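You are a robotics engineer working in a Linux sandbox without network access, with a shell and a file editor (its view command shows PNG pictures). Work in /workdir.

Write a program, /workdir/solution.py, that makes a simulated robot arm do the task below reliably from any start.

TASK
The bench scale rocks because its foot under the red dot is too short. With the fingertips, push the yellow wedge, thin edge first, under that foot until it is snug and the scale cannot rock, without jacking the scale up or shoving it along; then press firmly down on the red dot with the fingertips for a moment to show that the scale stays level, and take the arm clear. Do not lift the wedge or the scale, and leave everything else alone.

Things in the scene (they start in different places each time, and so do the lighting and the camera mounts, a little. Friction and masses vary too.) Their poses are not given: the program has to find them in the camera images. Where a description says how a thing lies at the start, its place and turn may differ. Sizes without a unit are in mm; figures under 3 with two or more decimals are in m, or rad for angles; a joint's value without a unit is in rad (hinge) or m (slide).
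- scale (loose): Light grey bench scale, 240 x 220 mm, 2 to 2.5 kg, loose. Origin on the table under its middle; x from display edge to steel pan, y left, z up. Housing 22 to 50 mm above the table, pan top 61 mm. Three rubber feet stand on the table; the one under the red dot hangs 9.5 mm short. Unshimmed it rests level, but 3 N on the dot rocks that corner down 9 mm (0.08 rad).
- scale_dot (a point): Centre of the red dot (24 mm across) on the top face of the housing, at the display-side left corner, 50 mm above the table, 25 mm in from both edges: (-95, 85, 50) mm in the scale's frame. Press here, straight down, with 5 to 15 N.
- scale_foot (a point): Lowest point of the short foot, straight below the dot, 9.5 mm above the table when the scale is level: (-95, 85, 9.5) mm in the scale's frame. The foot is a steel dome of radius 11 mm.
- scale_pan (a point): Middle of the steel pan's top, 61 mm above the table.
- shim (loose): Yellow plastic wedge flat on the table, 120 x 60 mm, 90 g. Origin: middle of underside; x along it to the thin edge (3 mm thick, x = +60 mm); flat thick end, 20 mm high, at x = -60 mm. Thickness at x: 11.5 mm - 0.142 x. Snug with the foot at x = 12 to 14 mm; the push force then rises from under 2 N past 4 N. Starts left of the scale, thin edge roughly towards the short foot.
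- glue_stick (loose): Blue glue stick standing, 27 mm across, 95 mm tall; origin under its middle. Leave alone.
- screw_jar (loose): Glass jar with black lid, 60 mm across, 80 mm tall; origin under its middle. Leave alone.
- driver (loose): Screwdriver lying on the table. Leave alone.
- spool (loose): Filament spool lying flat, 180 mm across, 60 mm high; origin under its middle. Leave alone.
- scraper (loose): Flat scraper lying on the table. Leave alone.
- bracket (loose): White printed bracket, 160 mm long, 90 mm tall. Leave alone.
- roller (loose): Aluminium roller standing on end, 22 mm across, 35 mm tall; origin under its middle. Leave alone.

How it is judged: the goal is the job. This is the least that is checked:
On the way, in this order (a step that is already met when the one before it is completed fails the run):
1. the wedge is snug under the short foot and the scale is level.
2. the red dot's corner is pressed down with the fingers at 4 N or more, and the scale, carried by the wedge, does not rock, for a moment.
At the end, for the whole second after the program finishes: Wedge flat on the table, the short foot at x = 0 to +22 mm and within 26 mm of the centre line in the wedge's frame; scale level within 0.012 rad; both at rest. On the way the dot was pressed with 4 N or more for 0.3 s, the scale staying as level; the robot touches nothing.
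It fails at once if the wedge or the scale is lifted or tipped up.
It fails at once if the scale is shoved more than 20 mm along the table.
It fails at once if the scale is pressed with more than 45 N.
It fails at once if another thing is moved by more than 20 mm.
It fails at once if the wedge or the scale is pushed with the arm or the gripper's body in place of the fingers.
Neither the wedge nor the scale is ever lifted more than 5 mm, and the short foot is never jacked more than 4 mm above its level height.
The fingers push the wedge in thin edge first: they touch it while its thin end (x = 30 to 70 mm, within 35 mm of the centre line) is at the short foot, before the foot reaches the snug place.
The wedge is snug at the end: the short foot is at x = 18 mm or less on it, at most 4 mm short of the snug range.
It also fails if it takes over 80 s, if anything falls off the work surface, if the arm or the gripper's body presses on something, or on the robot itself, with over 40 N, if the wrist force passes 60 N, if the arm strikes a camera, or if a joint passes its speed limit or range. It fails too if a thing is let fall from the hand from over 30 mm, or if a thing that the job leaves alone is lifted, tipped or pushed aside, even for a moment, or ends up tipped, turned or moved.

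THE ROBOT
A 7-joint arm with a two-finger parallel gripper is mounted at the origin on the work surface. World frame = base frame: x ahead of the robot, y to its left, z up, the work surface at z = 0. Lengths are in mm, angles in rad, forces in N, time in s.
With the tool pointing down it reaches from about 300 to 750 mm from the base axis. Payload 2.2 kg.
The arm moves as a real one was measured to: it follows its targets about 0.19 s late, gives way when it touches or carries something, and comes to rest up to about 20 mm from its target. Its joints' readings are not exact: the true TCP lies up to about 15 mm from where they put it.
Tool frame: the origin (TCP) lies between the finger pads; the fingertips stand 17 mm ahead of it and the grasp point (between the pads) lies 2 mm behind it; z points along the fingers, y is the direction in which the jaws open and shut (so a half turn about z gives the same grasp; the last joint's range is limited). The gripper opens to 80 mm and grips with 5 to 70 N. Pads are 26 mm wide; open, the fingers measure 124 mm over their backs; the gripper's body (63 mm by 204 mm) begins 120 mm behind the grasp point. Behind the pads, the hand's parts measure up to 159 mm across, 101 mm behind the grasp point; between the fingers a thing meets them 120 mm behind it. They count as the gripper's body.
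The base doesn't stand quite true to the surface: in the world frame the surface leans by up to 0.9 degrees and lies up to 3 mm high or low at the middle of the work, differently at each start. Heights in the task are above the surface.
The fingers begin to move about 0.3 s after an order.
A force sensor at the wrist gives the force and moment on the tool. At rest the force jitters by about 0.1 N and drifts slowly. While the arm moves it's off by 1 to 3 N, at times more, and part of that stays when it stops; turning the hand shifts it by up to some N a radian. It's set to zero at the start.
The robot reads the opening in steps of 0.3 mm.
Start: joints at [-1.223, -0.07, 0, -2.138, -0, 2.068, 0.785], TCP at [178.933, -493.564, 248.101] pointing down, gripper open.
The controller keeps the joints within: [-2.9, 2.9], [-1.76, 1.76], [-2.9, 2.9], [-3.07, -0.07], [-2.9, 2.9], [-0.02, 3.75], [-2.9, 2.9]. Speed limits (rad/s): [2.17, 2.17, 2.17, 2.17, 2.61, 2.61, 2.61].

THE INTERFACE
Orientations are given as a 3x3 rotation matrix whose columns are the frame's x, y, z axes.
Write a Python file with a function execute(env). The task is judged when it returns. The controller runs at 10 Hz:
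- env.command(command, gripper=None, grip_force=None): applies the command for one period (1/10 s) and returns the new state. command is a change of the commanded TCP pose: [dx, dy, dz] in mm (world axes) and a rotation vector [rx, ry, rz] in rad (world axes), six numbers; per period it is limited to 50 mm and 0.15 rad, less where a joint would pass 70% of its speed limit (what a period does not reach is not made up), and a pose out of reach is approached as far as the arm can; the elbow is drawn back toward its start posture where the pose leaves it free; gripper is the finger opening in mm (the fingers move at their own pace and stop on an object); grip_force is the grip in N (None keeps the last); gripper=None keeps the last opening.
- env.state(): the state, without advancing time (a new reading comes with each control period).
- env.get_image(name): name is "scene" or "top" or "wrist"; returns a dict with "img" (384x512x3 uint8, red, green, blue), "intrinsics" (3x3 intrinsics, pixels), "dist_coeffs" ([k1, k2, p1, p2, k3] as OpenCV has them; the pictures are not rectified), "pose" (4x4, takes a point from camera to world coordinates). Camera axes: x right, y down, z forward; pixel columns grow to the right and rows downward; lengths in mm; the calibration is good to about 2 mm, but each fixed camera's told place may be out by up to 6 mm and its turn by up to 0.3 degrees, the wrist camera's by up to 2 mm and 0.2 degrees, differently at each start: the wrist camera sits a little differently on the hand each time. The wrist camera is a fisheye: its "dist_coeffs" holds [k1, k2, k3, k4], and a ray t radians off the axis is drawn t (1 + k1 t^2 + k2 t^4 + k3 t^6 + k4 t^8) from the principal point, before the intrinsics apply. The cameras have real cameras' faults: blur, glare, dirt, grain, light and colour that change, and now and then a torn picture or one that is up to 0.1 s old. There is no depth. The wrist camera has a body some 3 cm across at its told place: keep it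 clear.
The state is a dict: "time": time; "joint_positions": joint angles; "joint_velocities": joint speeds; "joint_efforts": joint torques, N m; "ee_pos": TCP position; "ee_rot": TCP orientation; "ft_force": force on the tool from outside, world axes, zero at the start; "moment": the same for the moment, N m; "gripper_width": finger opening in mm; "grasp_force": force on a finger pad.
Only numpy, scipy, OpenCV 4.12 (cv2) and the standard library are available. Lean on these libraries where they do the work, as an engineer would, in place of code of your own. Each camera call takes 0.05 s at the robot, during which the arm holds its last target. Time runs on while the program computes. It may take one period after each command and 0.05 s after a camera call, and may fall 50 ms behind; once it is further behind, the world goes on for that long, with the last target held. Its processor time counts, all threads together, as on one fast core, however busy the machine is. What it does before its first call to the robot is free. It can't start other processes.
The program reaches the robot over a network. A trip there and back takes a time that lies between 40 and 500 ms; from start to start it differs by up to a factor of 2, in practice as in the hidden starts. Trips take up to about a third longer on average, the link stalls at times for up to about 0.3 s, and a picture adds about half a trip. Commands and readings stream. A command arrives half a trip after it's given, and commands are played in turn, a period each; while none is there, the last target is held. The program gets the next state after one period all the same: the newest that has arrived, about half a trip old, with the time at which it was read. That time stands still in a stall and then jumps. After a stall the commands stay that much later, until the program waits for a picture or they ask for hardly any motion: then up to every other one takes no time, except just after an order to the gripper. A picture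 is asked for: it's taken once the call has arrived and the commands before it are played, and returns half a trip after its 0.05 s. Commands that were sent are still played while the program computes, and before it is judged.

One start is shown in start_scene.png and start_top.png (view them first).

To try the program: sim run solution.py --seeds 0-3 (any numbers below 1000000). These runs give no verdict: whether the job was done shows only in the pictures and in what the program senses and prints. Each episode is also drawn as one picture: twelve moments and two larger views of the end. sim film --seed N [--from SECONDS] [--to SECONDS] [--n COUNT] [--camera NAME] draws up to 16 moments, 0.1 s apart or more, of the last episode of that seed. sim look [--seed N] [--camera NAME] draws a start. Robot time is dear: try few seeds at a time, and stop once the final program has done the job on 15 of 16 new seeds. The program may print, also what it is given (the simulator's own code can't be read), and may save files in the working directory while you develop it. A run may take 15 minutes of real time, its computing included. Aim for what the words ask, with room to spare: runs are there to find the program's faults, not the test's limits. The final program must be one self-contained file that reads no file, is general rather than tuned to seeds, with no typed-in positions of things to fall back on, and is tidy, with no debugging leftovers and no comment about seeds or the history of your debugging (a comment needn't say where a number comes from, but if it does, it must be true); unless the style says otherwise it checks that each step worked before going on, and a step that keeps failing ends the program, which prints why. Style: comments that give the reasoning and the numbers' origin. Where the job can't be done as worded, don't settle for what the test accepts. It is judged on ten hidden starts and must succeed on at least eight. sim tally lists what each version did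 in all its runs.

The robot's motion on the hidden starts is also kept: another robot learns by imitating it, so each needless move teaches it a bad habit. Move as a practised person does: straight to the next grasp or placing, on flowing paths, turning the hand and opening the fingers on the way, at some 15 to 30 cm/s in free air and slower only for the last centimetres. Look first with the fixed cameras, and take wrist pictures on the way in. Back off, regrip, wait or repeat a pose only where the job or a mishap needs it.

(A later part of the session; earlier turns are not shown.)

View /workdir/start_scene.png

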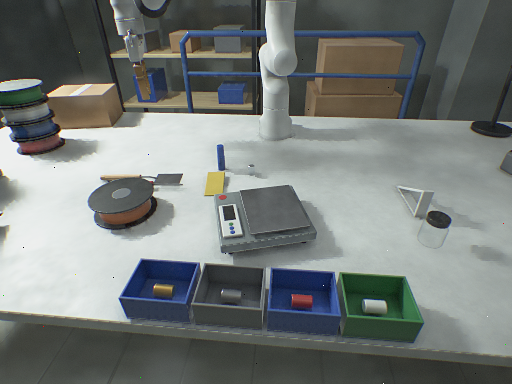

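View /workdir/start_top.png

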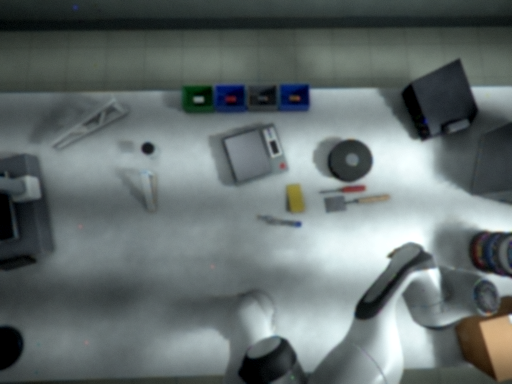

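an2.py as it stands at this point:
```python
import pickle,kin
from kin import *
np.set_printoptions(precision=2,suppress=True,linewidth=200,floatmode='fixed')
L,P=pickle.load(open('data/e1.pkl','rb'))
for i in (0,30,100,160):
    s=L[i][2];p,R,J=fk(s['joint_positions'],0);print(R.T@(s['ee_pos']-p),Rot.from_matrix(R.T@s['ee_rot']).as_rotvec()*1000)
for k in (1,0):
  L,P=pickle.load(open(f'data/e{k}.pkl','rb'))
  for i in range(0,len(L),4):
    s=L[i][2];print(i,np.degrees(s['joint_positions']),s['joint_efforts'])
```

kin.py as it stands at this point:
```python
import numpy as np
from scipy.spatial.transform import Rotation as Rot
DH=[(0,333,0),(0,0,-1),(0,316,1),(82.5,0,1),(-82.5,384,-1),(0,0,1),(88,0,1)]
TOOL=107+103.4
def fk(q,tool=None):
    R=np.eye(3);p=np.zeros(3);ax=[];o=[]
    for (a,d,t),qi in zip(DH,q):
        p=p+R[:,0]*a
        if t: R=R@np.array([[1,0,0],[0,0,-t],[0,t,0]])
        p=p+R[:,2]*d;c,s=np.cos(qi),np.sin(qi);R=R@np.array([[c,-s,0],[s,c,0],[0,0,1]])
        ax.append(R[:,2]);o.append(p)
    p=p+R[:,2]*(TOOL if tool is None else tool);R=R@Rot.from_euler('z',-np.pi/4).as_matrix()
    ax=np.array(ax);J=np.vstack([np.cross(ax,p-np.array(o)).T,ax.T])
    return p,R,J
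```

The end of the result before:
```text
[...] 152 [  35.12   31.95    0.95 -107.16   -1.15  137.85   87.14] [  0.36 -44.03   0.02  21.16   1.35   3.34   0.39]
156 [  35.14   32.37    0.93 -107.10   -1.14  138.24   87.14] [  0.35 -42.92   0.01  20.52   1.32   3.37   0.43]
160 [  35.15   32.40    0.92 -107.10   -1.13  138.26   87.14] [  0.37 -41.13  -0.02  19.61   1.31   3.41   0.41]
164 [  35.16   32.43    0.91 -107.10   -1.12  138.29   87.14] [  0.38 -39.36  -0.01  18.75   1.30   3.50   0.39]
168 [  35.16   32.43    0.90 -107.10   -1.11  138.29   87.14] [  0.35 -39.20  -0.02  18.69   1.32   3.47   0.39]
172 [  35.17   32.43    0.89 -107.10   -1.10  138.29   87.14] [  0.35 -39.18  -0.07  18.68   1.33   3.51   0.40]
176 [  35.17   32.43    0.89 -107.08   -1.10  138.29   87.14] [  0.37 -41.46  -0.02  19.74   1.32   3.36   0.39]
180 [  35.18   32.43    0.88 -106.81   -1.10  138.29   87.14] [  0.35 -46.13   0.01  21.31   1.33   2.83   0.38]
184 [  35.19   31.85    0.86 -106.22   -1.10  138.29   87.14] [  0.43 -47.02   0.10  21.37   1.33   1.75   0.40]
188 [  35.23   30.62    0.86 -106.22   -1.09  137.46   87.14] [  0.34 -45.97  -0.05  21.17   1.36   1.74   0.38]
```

```bash
cd /workdir; sed -i 's/TOOL=107+103.4/TOOL=295.3/' kin.py; cat > an3.py <<'E'
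import pickle,kin,cv2
from kin import *
np.set_printoptions(precision=2,suppress=True,linewidth=200,floatmode='fixed')
def plot(series,fn,w=1500,h=150):
    rows=[]
    for name,t,ys,lim in series:
        im=np.full((h,w,3),255,np.uint8);cv2.line(im,(0,h//2),(w,h//2),(180,180,180),1)
        for f in (.25,.75): cv2.line(im,(0,int(h*f)),(w,int(h*f)),(230,230,230),1)
        for k in range(int(t[0]),int(t[-1])+1): x=int((k-t[0])/(t[-1]-t[0])*w);cv2.line(im,(x,0),(x,h),(235,235,235),1);cv2.putText(im,str(k),(x,h-3),0,.35,(0,0,0))
        for y,c in zip(ys,[(255,0,0),(0,0,255),(0,150,0),(0,0,0)]):
            cv2.polylines(im,[np.c_[(t-t[0])/(t[-1]-t[0])*w,h/2-np.clip(y/lim,-1,1)*h/2].astype(np.int32)],False,c,1,cv2.LINE_AA)
        cv2.putText(im,f'{name} +-{lim}',(3,14),0,.5,(0,0,0));cv2.line(im,(0,h-1),(w,h-1),(0,0,0),1);rows.append(im)
    cv2.imwrite(fn,np.vstack(rows))
if __name__=='__main__':
  ser=[]
  for k in (1,0):
    L,P=pickle.load(open(f'data/e{k}.pkl','rb'))
    t=np.array([l[2]['time'] for l in L]);q=np.array([l[2]['joint_positions'] for l in L]);qd=np.array([l[2]['joint_velocities'] for l in L])
    best=None
    tc=t+0.25   # time command i is fully played
    pc=np.array([l[0] for l in L]);rc=Rot.from_matrix([l[1] for l in L])
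    from scipy.spatial.transform import Slerp
    tt=np.c_[tc-0.099,tc].ravel();idx=np.c_[np.maximum(np.arange(len(L))-1,0),np.arange(len(L))].ravel();tt=np.maximum.accumulate(tt)+np.arange(len(tt))*1e-6
    tq=np.clip(t-0.19,tt[0],tt[-1]);p=np.c_[[np.interp(tq,tt,pc[idx,j]) for j in range(3)]].T;R=Slerp(tt,rc[idx])(tq)
    E=[]
    for i in range(len(L)):
        pp,RR,J=fk(q[i]);e=np.r_[p[i]-pp,(R[i]*Rot.from_matrix(RR).inv()).as_rotvec()];E.append(np.linalg.pinv(J)@e)
    E=np.degrees(E)
    for j in range(7): ser.append((f'q{j+1}',t,[E[:,j],np.degrees(qd[:,j])/3],2))
  plot(ser,'v.png',h=110)
E
python3 an3.py
```

View /workdir/v.png

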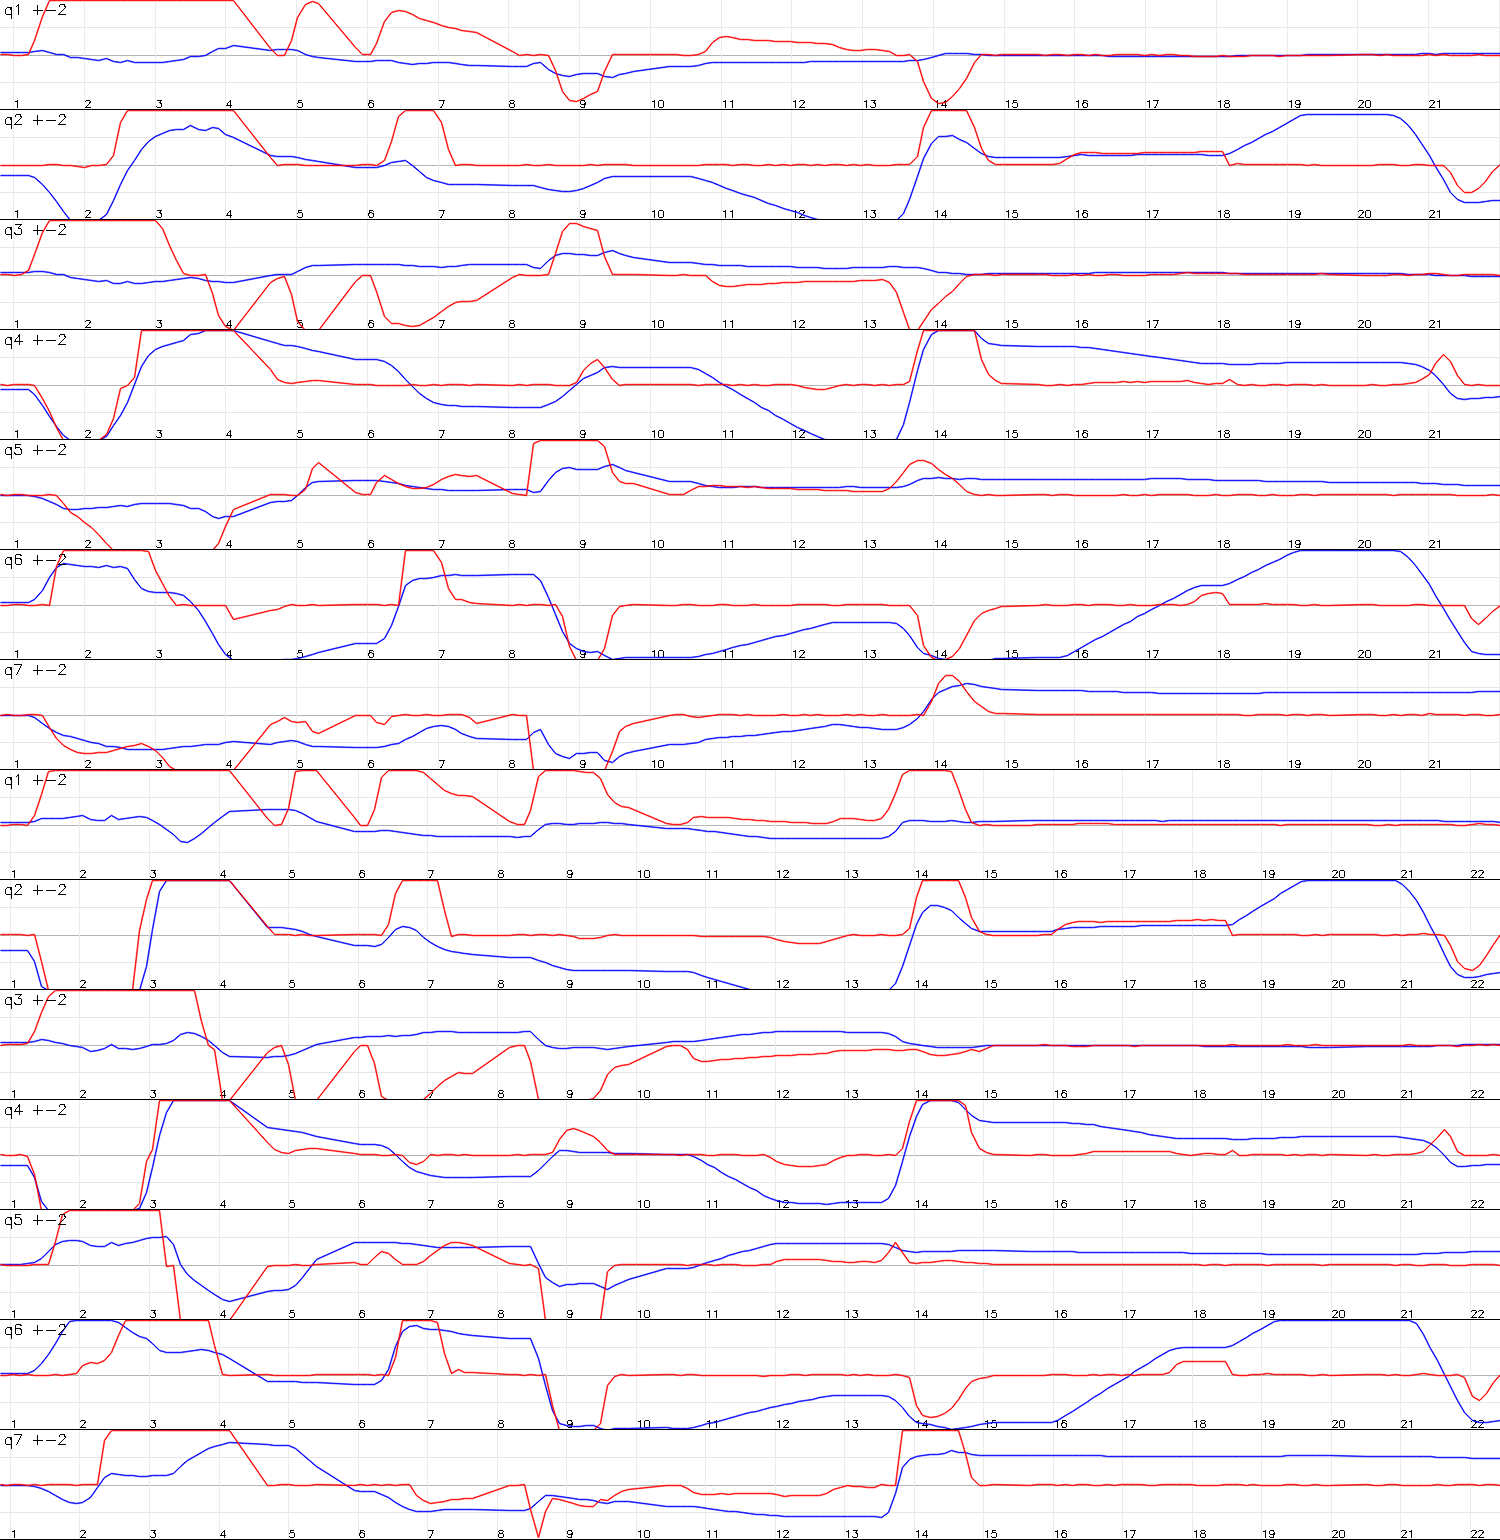

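```bash
cd /workdir; cat > an4.py <<'E'
import pickle,kin,cv2
from kin import *
from an3 import plot
from scipy.optimize import least_squares
from scipy.spatial.transform import Slerp
np.set_printoptions(precision=2,suppress=True,linewidth=200,floatmode='fixed')
def gbasis(q):
    R=np.eye(3);p=np.zeros(3);ax=[];o=[];Rs=[]
    for (a,d,t),qi in zip(DH,q):
        p=p+R[:,0]*a
        if t: R=R@np.array([[1,0,0],[0,0,-t],[0,t,0]])
        p=p+R[:,2]*d;c,s=np.cos(qi),np.sin(qi);R=R@np.array([[c,-s,0],[s,c,0],[0,0,1]])
        ax.append(R[:,2]);o.append(p/1000);Rs.append(R)
    G=np.zeros((7,28))
    for l in range(7):
        for j in range(l+1):
            G[j,4*l]=np.cross(ax[j],o[l]-o[j])[2]*9.81
            for k in range(3): G[j,4*l+1+k]=np.cross(ax[j],Rs[l][:,k])[2]*9.81
    return G
S=[]
for k in (1,0):
    L,P=pickle.load(open(f'data/e{k}.pkl','rb'))
    t=np.array([l[2]['time'] for l in L]);q=np.array([l[2]['joint_positions'] for l in L]);qd=np.array([l[2]['joint_velocities'] for l in L])
    tc=t+0.35
    pc=np.array([l[0] for l in L]);rc=Rot.from_matrix([l[1] for l in L])
    tt=np.c_[tc-0.099,tc].ravel();idx=np.c_[np.maximum(np.arange(len(L))-1,0),np.arange(len(L))].ravel();tt=np.maximum.accumulate(tt)+np.arange(len(tt))*1e-6
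    tq=np.clip(t,tt[0],tt[-1]);p=np.c_[[np.interp(tq,tt,pc[idx,j]) for j in range(3)]].T;R=Slerp(tt,rc[idx])(tq)
    for i in range(len(L)):
        pp,RR,J=fk(q[i]);e=np.r_[p[i]-pp,(R[i]*Rot.from_matrix(RR).inv()).as_rotvec()]
        S.append(dict(t=t[i]+(1-k)*22,q=q[i],qd=qd[i],e=np.linalg.pinv(J)@e,n=np.linalg.svd(J)[2][6],tau=L[i][2]['joint_efforts'],G=gbasis(q[i]),v=np.linalg.norm(J[:3]@qd[i]),vc=np.linalg.norm(pc[max(i-2,0)]-pc[max(i-5,0)])))
A=lambda k,ss:np.array([s[k] for s in ss])
U=[s for s in S if s['v']<20 and s['vc']<6];print(len(U))
JF=np.array([fk(s['q'],107)[2] for s in U]);JF[:,:3]/=1000
JT=np.array([fk(s['q'],207)[2] for s in U]);JT[:,:3]/=1000
e,n,tau,G=[A(k,U) for k in ('e','n','tau','G')]
def K(x):
    J=JF+(JT-JF)*x[9];return np.diag(x[:7])+np.einsum('nij,i,nik->njk',J,np.r_[[x[7]]*3,[x[8]]*3],J)
def res(x):
    k=K(x);r=tau-G@x[10:]-np.einsum('nij,nj->ni',k,e);kn=np.einsum('nij,nj->ni',k,n)
    r-=kn*((r*kn).sum(1)/(kn*kn).sum(1))[:,None];return np.r_[r.ravel(),x[10:]*1e-3,(x[:7]-[40,30,50,25,35,25,10])*.01]
o=least_squares(res,np.r_[40,30,50,25,35,25,10,400,15,0,np.zeros(28)],loss='soft_l1',f_scale=.1)
print(o.x[:10],o.fun[:len(U)*7].reshape(-1,7).std(0))
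# friction: effort minus gravity against velocity
t=A('t',S);f=A('tau',S)-A('G',S)@o.x[10:];qd=A('qd',S)
for j in range(7):
    print(j+1,[np.round(np.median(f[m,j]),2) if m.any() else None for m in ((qd[:,j]<-.1),(qd[:,j]<-.004)&(qd[:,j]>-.1),(qd[:,j]>.004)&(qd[:,j]<.1),qd[:,j]>.1)])
plot([(f'q{j+1}',t,[f[:,j],qd[:,j]*20],3) for j in range(7)],'v.png',h=160)
np.save('data/grav.npy',o.x[10:])
E
python3 an4.py
```

View /workdir/v.png

```text
218
[ 34.41  29.81  43.88  24.10  27.65  23.98   8.02 406.55  15.85   0.02] [0.12 0.21 0.09 0.11 0.08 0.05 0.04]
1 [None, np.float64(-0.93), np.float64(0.48), np.float64(0.44)]
2 [np.float64(-2.75), np.float64(-3.17), np.float64(-0.82), np.float64(-0.44)]
3 [np.float64(-0.32), np.float64(-0.27), np.float64(1.33), np.float64(0.48)]
4 [np.float64(-0.63), np.float64(-0.46), np.float64(1.46), np.float64(1.36)]
5 [np.float64(-0.83), np.float64(-0.87), np.float64(0.5), np.float64(0.59)]
6 [np.float64(-0.69), np.float64(-0.72), np.float64(0.97), np.float64(0.95)]
7 [np.float64(-0.44), np.float64(-0.45), np.float64(0.45), np.float64(0.47)]
```

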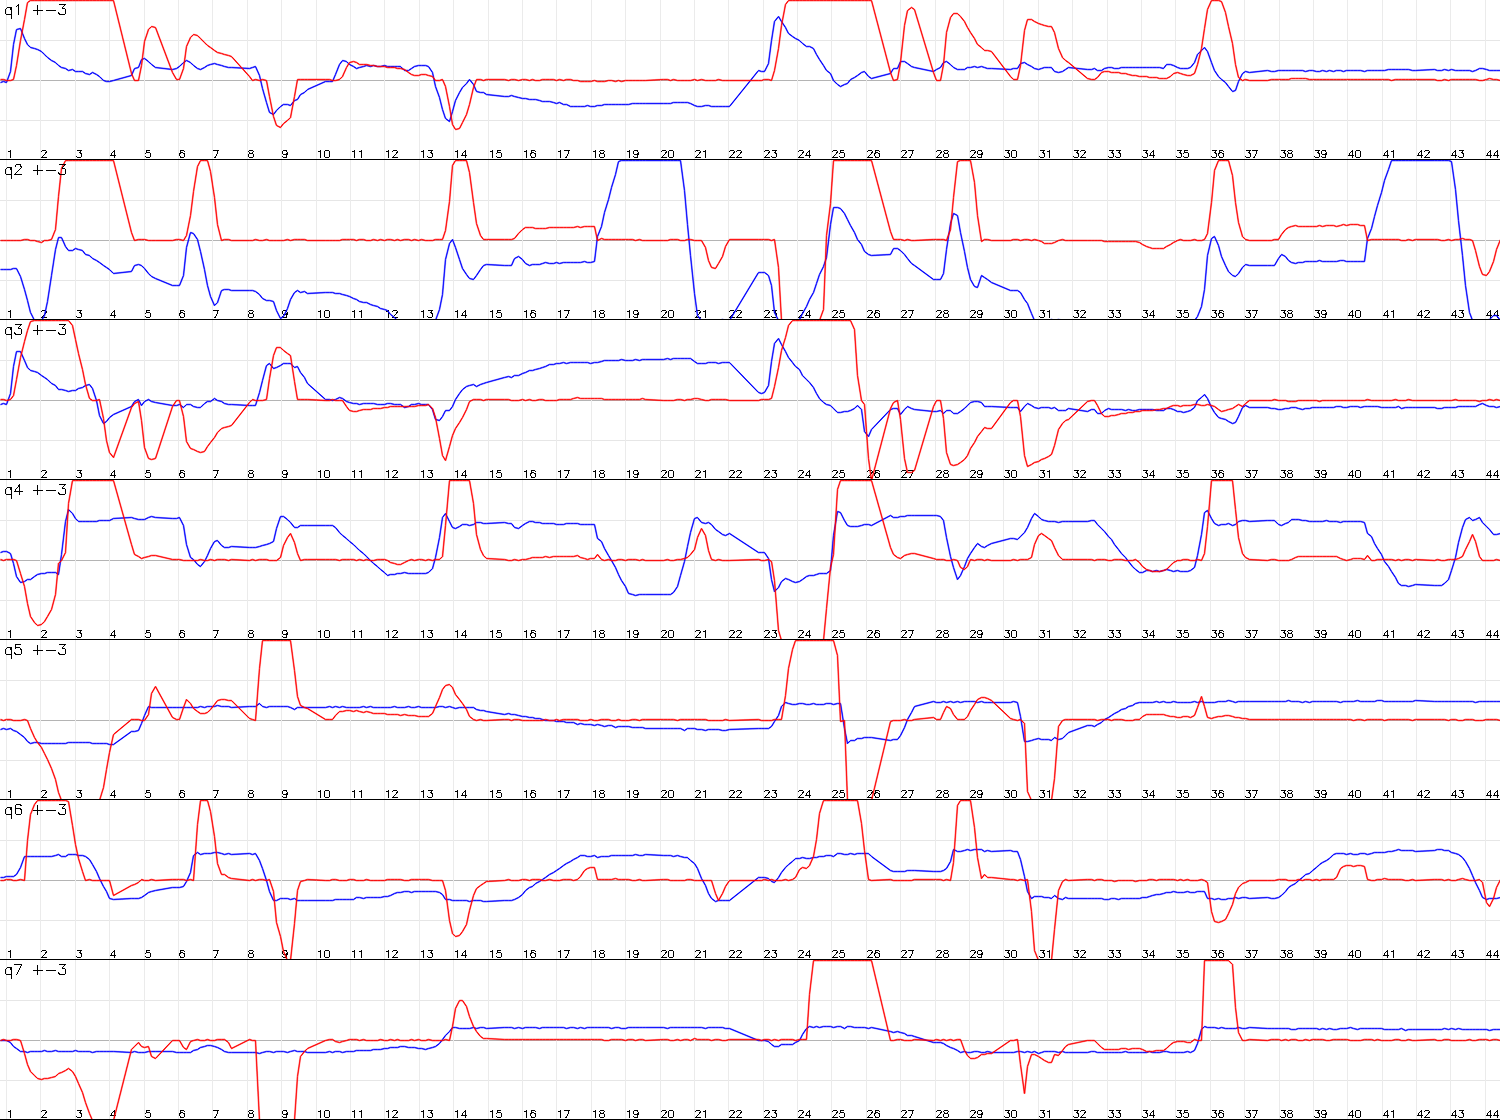

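```bash
cd /workdir; cat > an5.py <<'E'
import pickle
from kin import *
np.set_printoptions(precision=2,suppress=True,linewidth=200,floatmode='fixed')
q0=np.array([-1.223,-0.07,0,-2.138,0,2.068,.785])
for k in (1,0):
    L,P=pickle.load(open(f'data/e{k}.pkl','rb'))
    for i in (12,18,24,30,40,41,48,52,56,58,66,70,75,77,86,90,95,100,104,114,122,140):
        s=L[i][2];q=s['joint_positions'];n=np.linalg.svd(fk(q)[2])[2][6];n*=np.sign(n[2])
        print(i,'%.2f'%np.degrees(n@s['joint_velocities']),np.degrees(n*(q0-q)),n, '%.2f'%np.degrees((n*(q0-q))[1:6].sum()))
E
python3 an5.py
cat > t4.py <<'E'
import pickle,cv2,numpy as np
ims=[]
for k,box in ((1,(80,150,320,260)),(0,(230,130,470,240))):
    L,P=pickle.load(open(f'data/e{k}.pkl','rb'));w=[p[1]['img'] for p in P if p[0]=='wrist']
    for im in (w[1],w[3]):
        im=im[box[1]:box[3],box[0]:box[2]].astype(np.float32)
        f=np.log(im+4);y=np.minimum(f[...,0],f[...,1])-f[...,2]
        g=np.clip(im[...,::-1]*200/np.percentile(im,90),0,255)
        ims.append(cv2.resize(np.hstack([g,np.dstack([np.clip(y*200+30,0,255)]*3)]).astype(np.uint8),None,fx=3.3,fy=3.3,interpolation=cv2.INTER_NEAREST))
    im=w[1]
    print(im[200 if k else 175,(165 if k else 290):(180 if k else 305)].T)
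cv2.imwrite('v.png',np.vstack(ims))
E
python3 t4.py
```

View /workdir/v.png

```text
12 -2.25 [ 4.31  0.00 -3.77 -0.00  0.04 -0.00 -0.07] [-0.71 -0.00  0.70 -0.00  0.05  0.00 -0.04] -3.74
18 -5.76 [11.34  0.01 -8.61 -0.00  0.18 -0.02 -0.14] [-0.71 -0.01  0.70 -0.00  0.05  0.00 -0.03] -8.45
24 -9.82 [ 19.13  -0.27 -11.92  -0.00  -1.35   0.20   0.50] [-0.69  0.03  0.71  0.00 -0.11 -0.02  0.08] -13.34
30 -9.50 [ 24.14  -1.71 -11.66  -0.27  -6.05   0.86   2.32] [-0.62  0.07  0.68  0.02 -0.32 -0.07  0.20] -18.82
40 -9.13 [27.76 -2.01 -7.35 -0.65 -8.51  1.05  4.47] [-0.56  0.06  0.66  0.02 -0.42 -0.09  0.24] -17.47
41 -9.27 [28.07 -1.91 -6.97 -0.64 -8.38  1.03  4.52] [-0.56  0.06  0.66  0.02 -0.42 -0.09  0.24] -16.86
48 -6.59 [29.99 -1.27 -4.35 -0.59 -7.59  0.94  4.86] [-0.56  0.04  0.66  0.02 -0.42 -0.08  0.24] -12.87
52 -6.10 [29.95 -1.06 -2.80 -0.65 -8.23  1.23  5.38] [-0.54  0.03  0.63  0.02 -0.47 -0.08  0.27] -11.51
56 -4.56 [30.06 -0.80 -1.73 -0.66 -8.34  1.37  5.67] [-0.53  0.02  0.62  0.02 -0.49 -0.08  0.29] -10.15
58 -4.27 [30.34 -0.67 -1.37 -0.64 -8.14  1.34  5.69] [-0.53  0.02  0.62  0.02 -0.49 -0.08  0.29] -9.47
66 -8.69 [30.92 -0.34 -0.56 -0.48 -6.02  1.00  7.58] [-0.53  0.01  0.62  0.02 -0.50 -0.06  0.29] -6.40
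70 -4.10 [30.12 -0.73 -1.82 -0.32 -3.96  0.61  9.78] [-0.54  0.02  0.62  0.01 -0.49 -0.04  0.29] -6.22
75 -1.23 [29.61 -1.00 -2.75 -0.20 -2.32  0.30 11.28] [-0.54  0.03  0.63  0.01 -0.48 -0.02  0.29] -5.97
77 -0.86 [29.61 -1.00 -2.75 -0.19 -2.19  0.28 11.36] [-0.54  0.03  0.63  0.01 -0.48 -0.02  0.29] -5.85
86 -2.32 [29.86 -0.94 -2.60 -0.15 -1.73  0.22 11.49] [-0.54  0.02  0.63  0.01 -0.48 -0.02  0.29] -5.19
90 -1.97 [30.24 -0.83 -2.31 -0.13 -1.56  0.20 11.49] [-0.54  0.02  0.63  0.00 -0.48 -0.02  0.29] -4.63
95 -1.66 [30.66 -0.72 -2.01 -0.12 -1.37  0.18 11.49] [-0.54  0.02  0.63  0.00 -0.48 -0.01  0.29] -4.04
100 -1.38 [31.05 -0.64 -1.78 -0.10 -1.22  0.16 11.50] [-0.54  0.02  0.63  0.00 -0.48 -0.01  0.29] -3.58
104 -0.88 [31.25 -0.58 -1.59 -0.09 -1.12  0.15 11.50] [-0.54  0.01  0.63  0.00 -0.48 -0.01  0.29] -3.24
114 -3.45 [31.18 -0.03 -0.06 -0.03 -0.40  0.05 11.48] [-0.54  0.00  0.63  0.00 -0.48 -0.00  0.29] -0.48
122 0.26 [27.20  0.38  0.87  0.03  0.30 -0.03 10.90] [-0.49 -0.01  0.63 -0.00 -0.53  0.00  0.29] 1.56
140 -0.02 [26.89  0.40  0.87  0.03  0.30 -0.03 10.98] [-0.49 -0.01  0.62 -0.00 -0.54  0.00  0.29] 1.58
12 -2.50 [ 4.57 -0.17 -3.34  0.03 -0.59  0.00  0.00] [-0.70 -0.02  0.67  0.00  0.19 -0.01 -0.16] -4.07
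18 -10.17 [15.62 -2.06 -8.95  0.56 -5.01  0.12  1.05] [-0.63 -0.08  0.61  0.02  0.35 -0.08 -0.29] -15.34
24 -18.54 [ 29.29  -3.08 -16.57   0.92  -8.82   1.36   4.43] [-0.61 -0.13  0.61  0.03  0.38 -0.12 -0.29] -26.20
30 -17.23 [ 42.94   0.03 -23.82   0.03  -0.70   0.16   1.11] [-0.71 -0.02  0.71  0.00  0.05 -0.01 -0.04] -24.30
40 -10.10 [ 48.64  -1.79 -17.23   0.01   1.00  -0.22  -7.41] [-0.64  0.09  0.66 -0.00 -0.32  0.01  0.21] -18.23
41 -9.80 [ 49.19  -1.73 -16.74   0.01   0.99  -0.22  -7.37] [-0.64  0.08  0.66 -0.00 -0.32  0.01  0.21] -17.68
48 -9.16 [ 52.53  -1.40 -13.52   0.02   1.31  -0.29  -7.26] [-0.64  0.07  0.66 -0.00 -0.31  0.01  0.21] -13.88
52 -6.91 [ 52.07  -1.69 -11.15   0.02   1.65  -0.40  -8.96] [-0.62  0.07  0.63 -0.01 -0.39  0.02  0.26] -11.57
56 -5.66 [51.69 -1.76 -9.61  0.03  2.10 -0.53 -9.75] [-0.60  0.07  0.60 -0.01 -0.43  0.02  0.29] -9.77
58 -5.22 [52.10 -1.69 -9.25  0.03  2.29 -0.58 -9.65] [-0.60  0.06  0.61 -0.01 -0.43  0.02  0.29] -9.20
66 -4.07 [54.36 -1.29 -7.16  0.03  2.16 -0.55 -9.00] [-0.60  0.05  0.61 -0.01 -0.43  0.02  0.29] -6.80
70 -3.54 [56.61 -1.03 -5.68  0.00  0.23 -0.05 -8.32] [-0.61  0.04  0.62 -0.00 -0.40  0.00  0.27] -6.53
75 -3.34 [58.72 -0.78 -4.24 -0.02 -1.11  0.24 -7.65] [-0.62  0.03  0.63  0.00 -0.39 -0.01  0.26] -5.90
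77 -2.65 [58.99 -0.72 -3.96 -0.02 -1.11  0.24 -7.60] [-0.62  0.03  0.63  0.00 -0.39 -0.01  0.26] -5.57
86 -1.80 [59.84 -0.53 -2.90 -0.02 -1.10  0.24 -7.42] [-0.62  0.02  0.63  0.00 -0.38 -0.01  0.26] -4.32
90 -1.47 [60.07 -0.46 -2.52 -0.02 -1.10  0.24 -7.30] [-0.62  0.02  0.64  0.00 -0.38 -0.01  0.26] -3.86
95 -1.52 [60.32 -0.39 -2.12 -0.02 -1.07  0.23 -7.13] [-0.62  0.01  0.64  0.00 -0.38 -0.01  0.26] -3.36
100 -1.19 [60.69 -0.32 -1.79 -0.01 -0.94  0.21 -6.90] [-0.62  0.01  0.64  0.00 -0.37 -0.01  0.25] -2.86
104 -0.99 [60.93 -0.28 -1.61 -0.01 -0.87  0.19 -6.80] [-0.63  0.01  0.64  0.00 -0.37 -0.01  0.25] -2.58
114 -0.76 [62.35 -0.22 -1.25 -0.01 -0.60  0.13 -7.70] [-0.62  0.01  0.64  0.00 -0.37 -0.01  0.25] -1.96
122 -0.27 [ 61.32  -0.21  -0.78  -0.03  -0.58   0.11 -11.84] [-0.58  0.01  0.62  0.00 -0.44 -0.01  0.28] -1.49
140 -0.08 [ 60.59  -0.19  -0.63  -0.03  -0.54   0.10 -12.23] [-0.58  0.01  0.62  0.00 -0.45 -0.01  0.29] -1.28
[[205 206 206 206 202 189 151 140 191 209 208 209 209 211 211]
 [197 198 199 199 195 182 145 131 174 189 188 189 188 190 190]
 [191 193 194 194 190 179 140 106 108  99  95  95  95  97  97]]
[[51 50 50 45 42 41 41 59 80 79 77 78 78 78 79]
 [54 52 53 48 44 43 42 59 80 80 78 79 79 78 79]
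 [55 53 54 49 45 43 34 34 42 39 38 39 39 39 39]]
```

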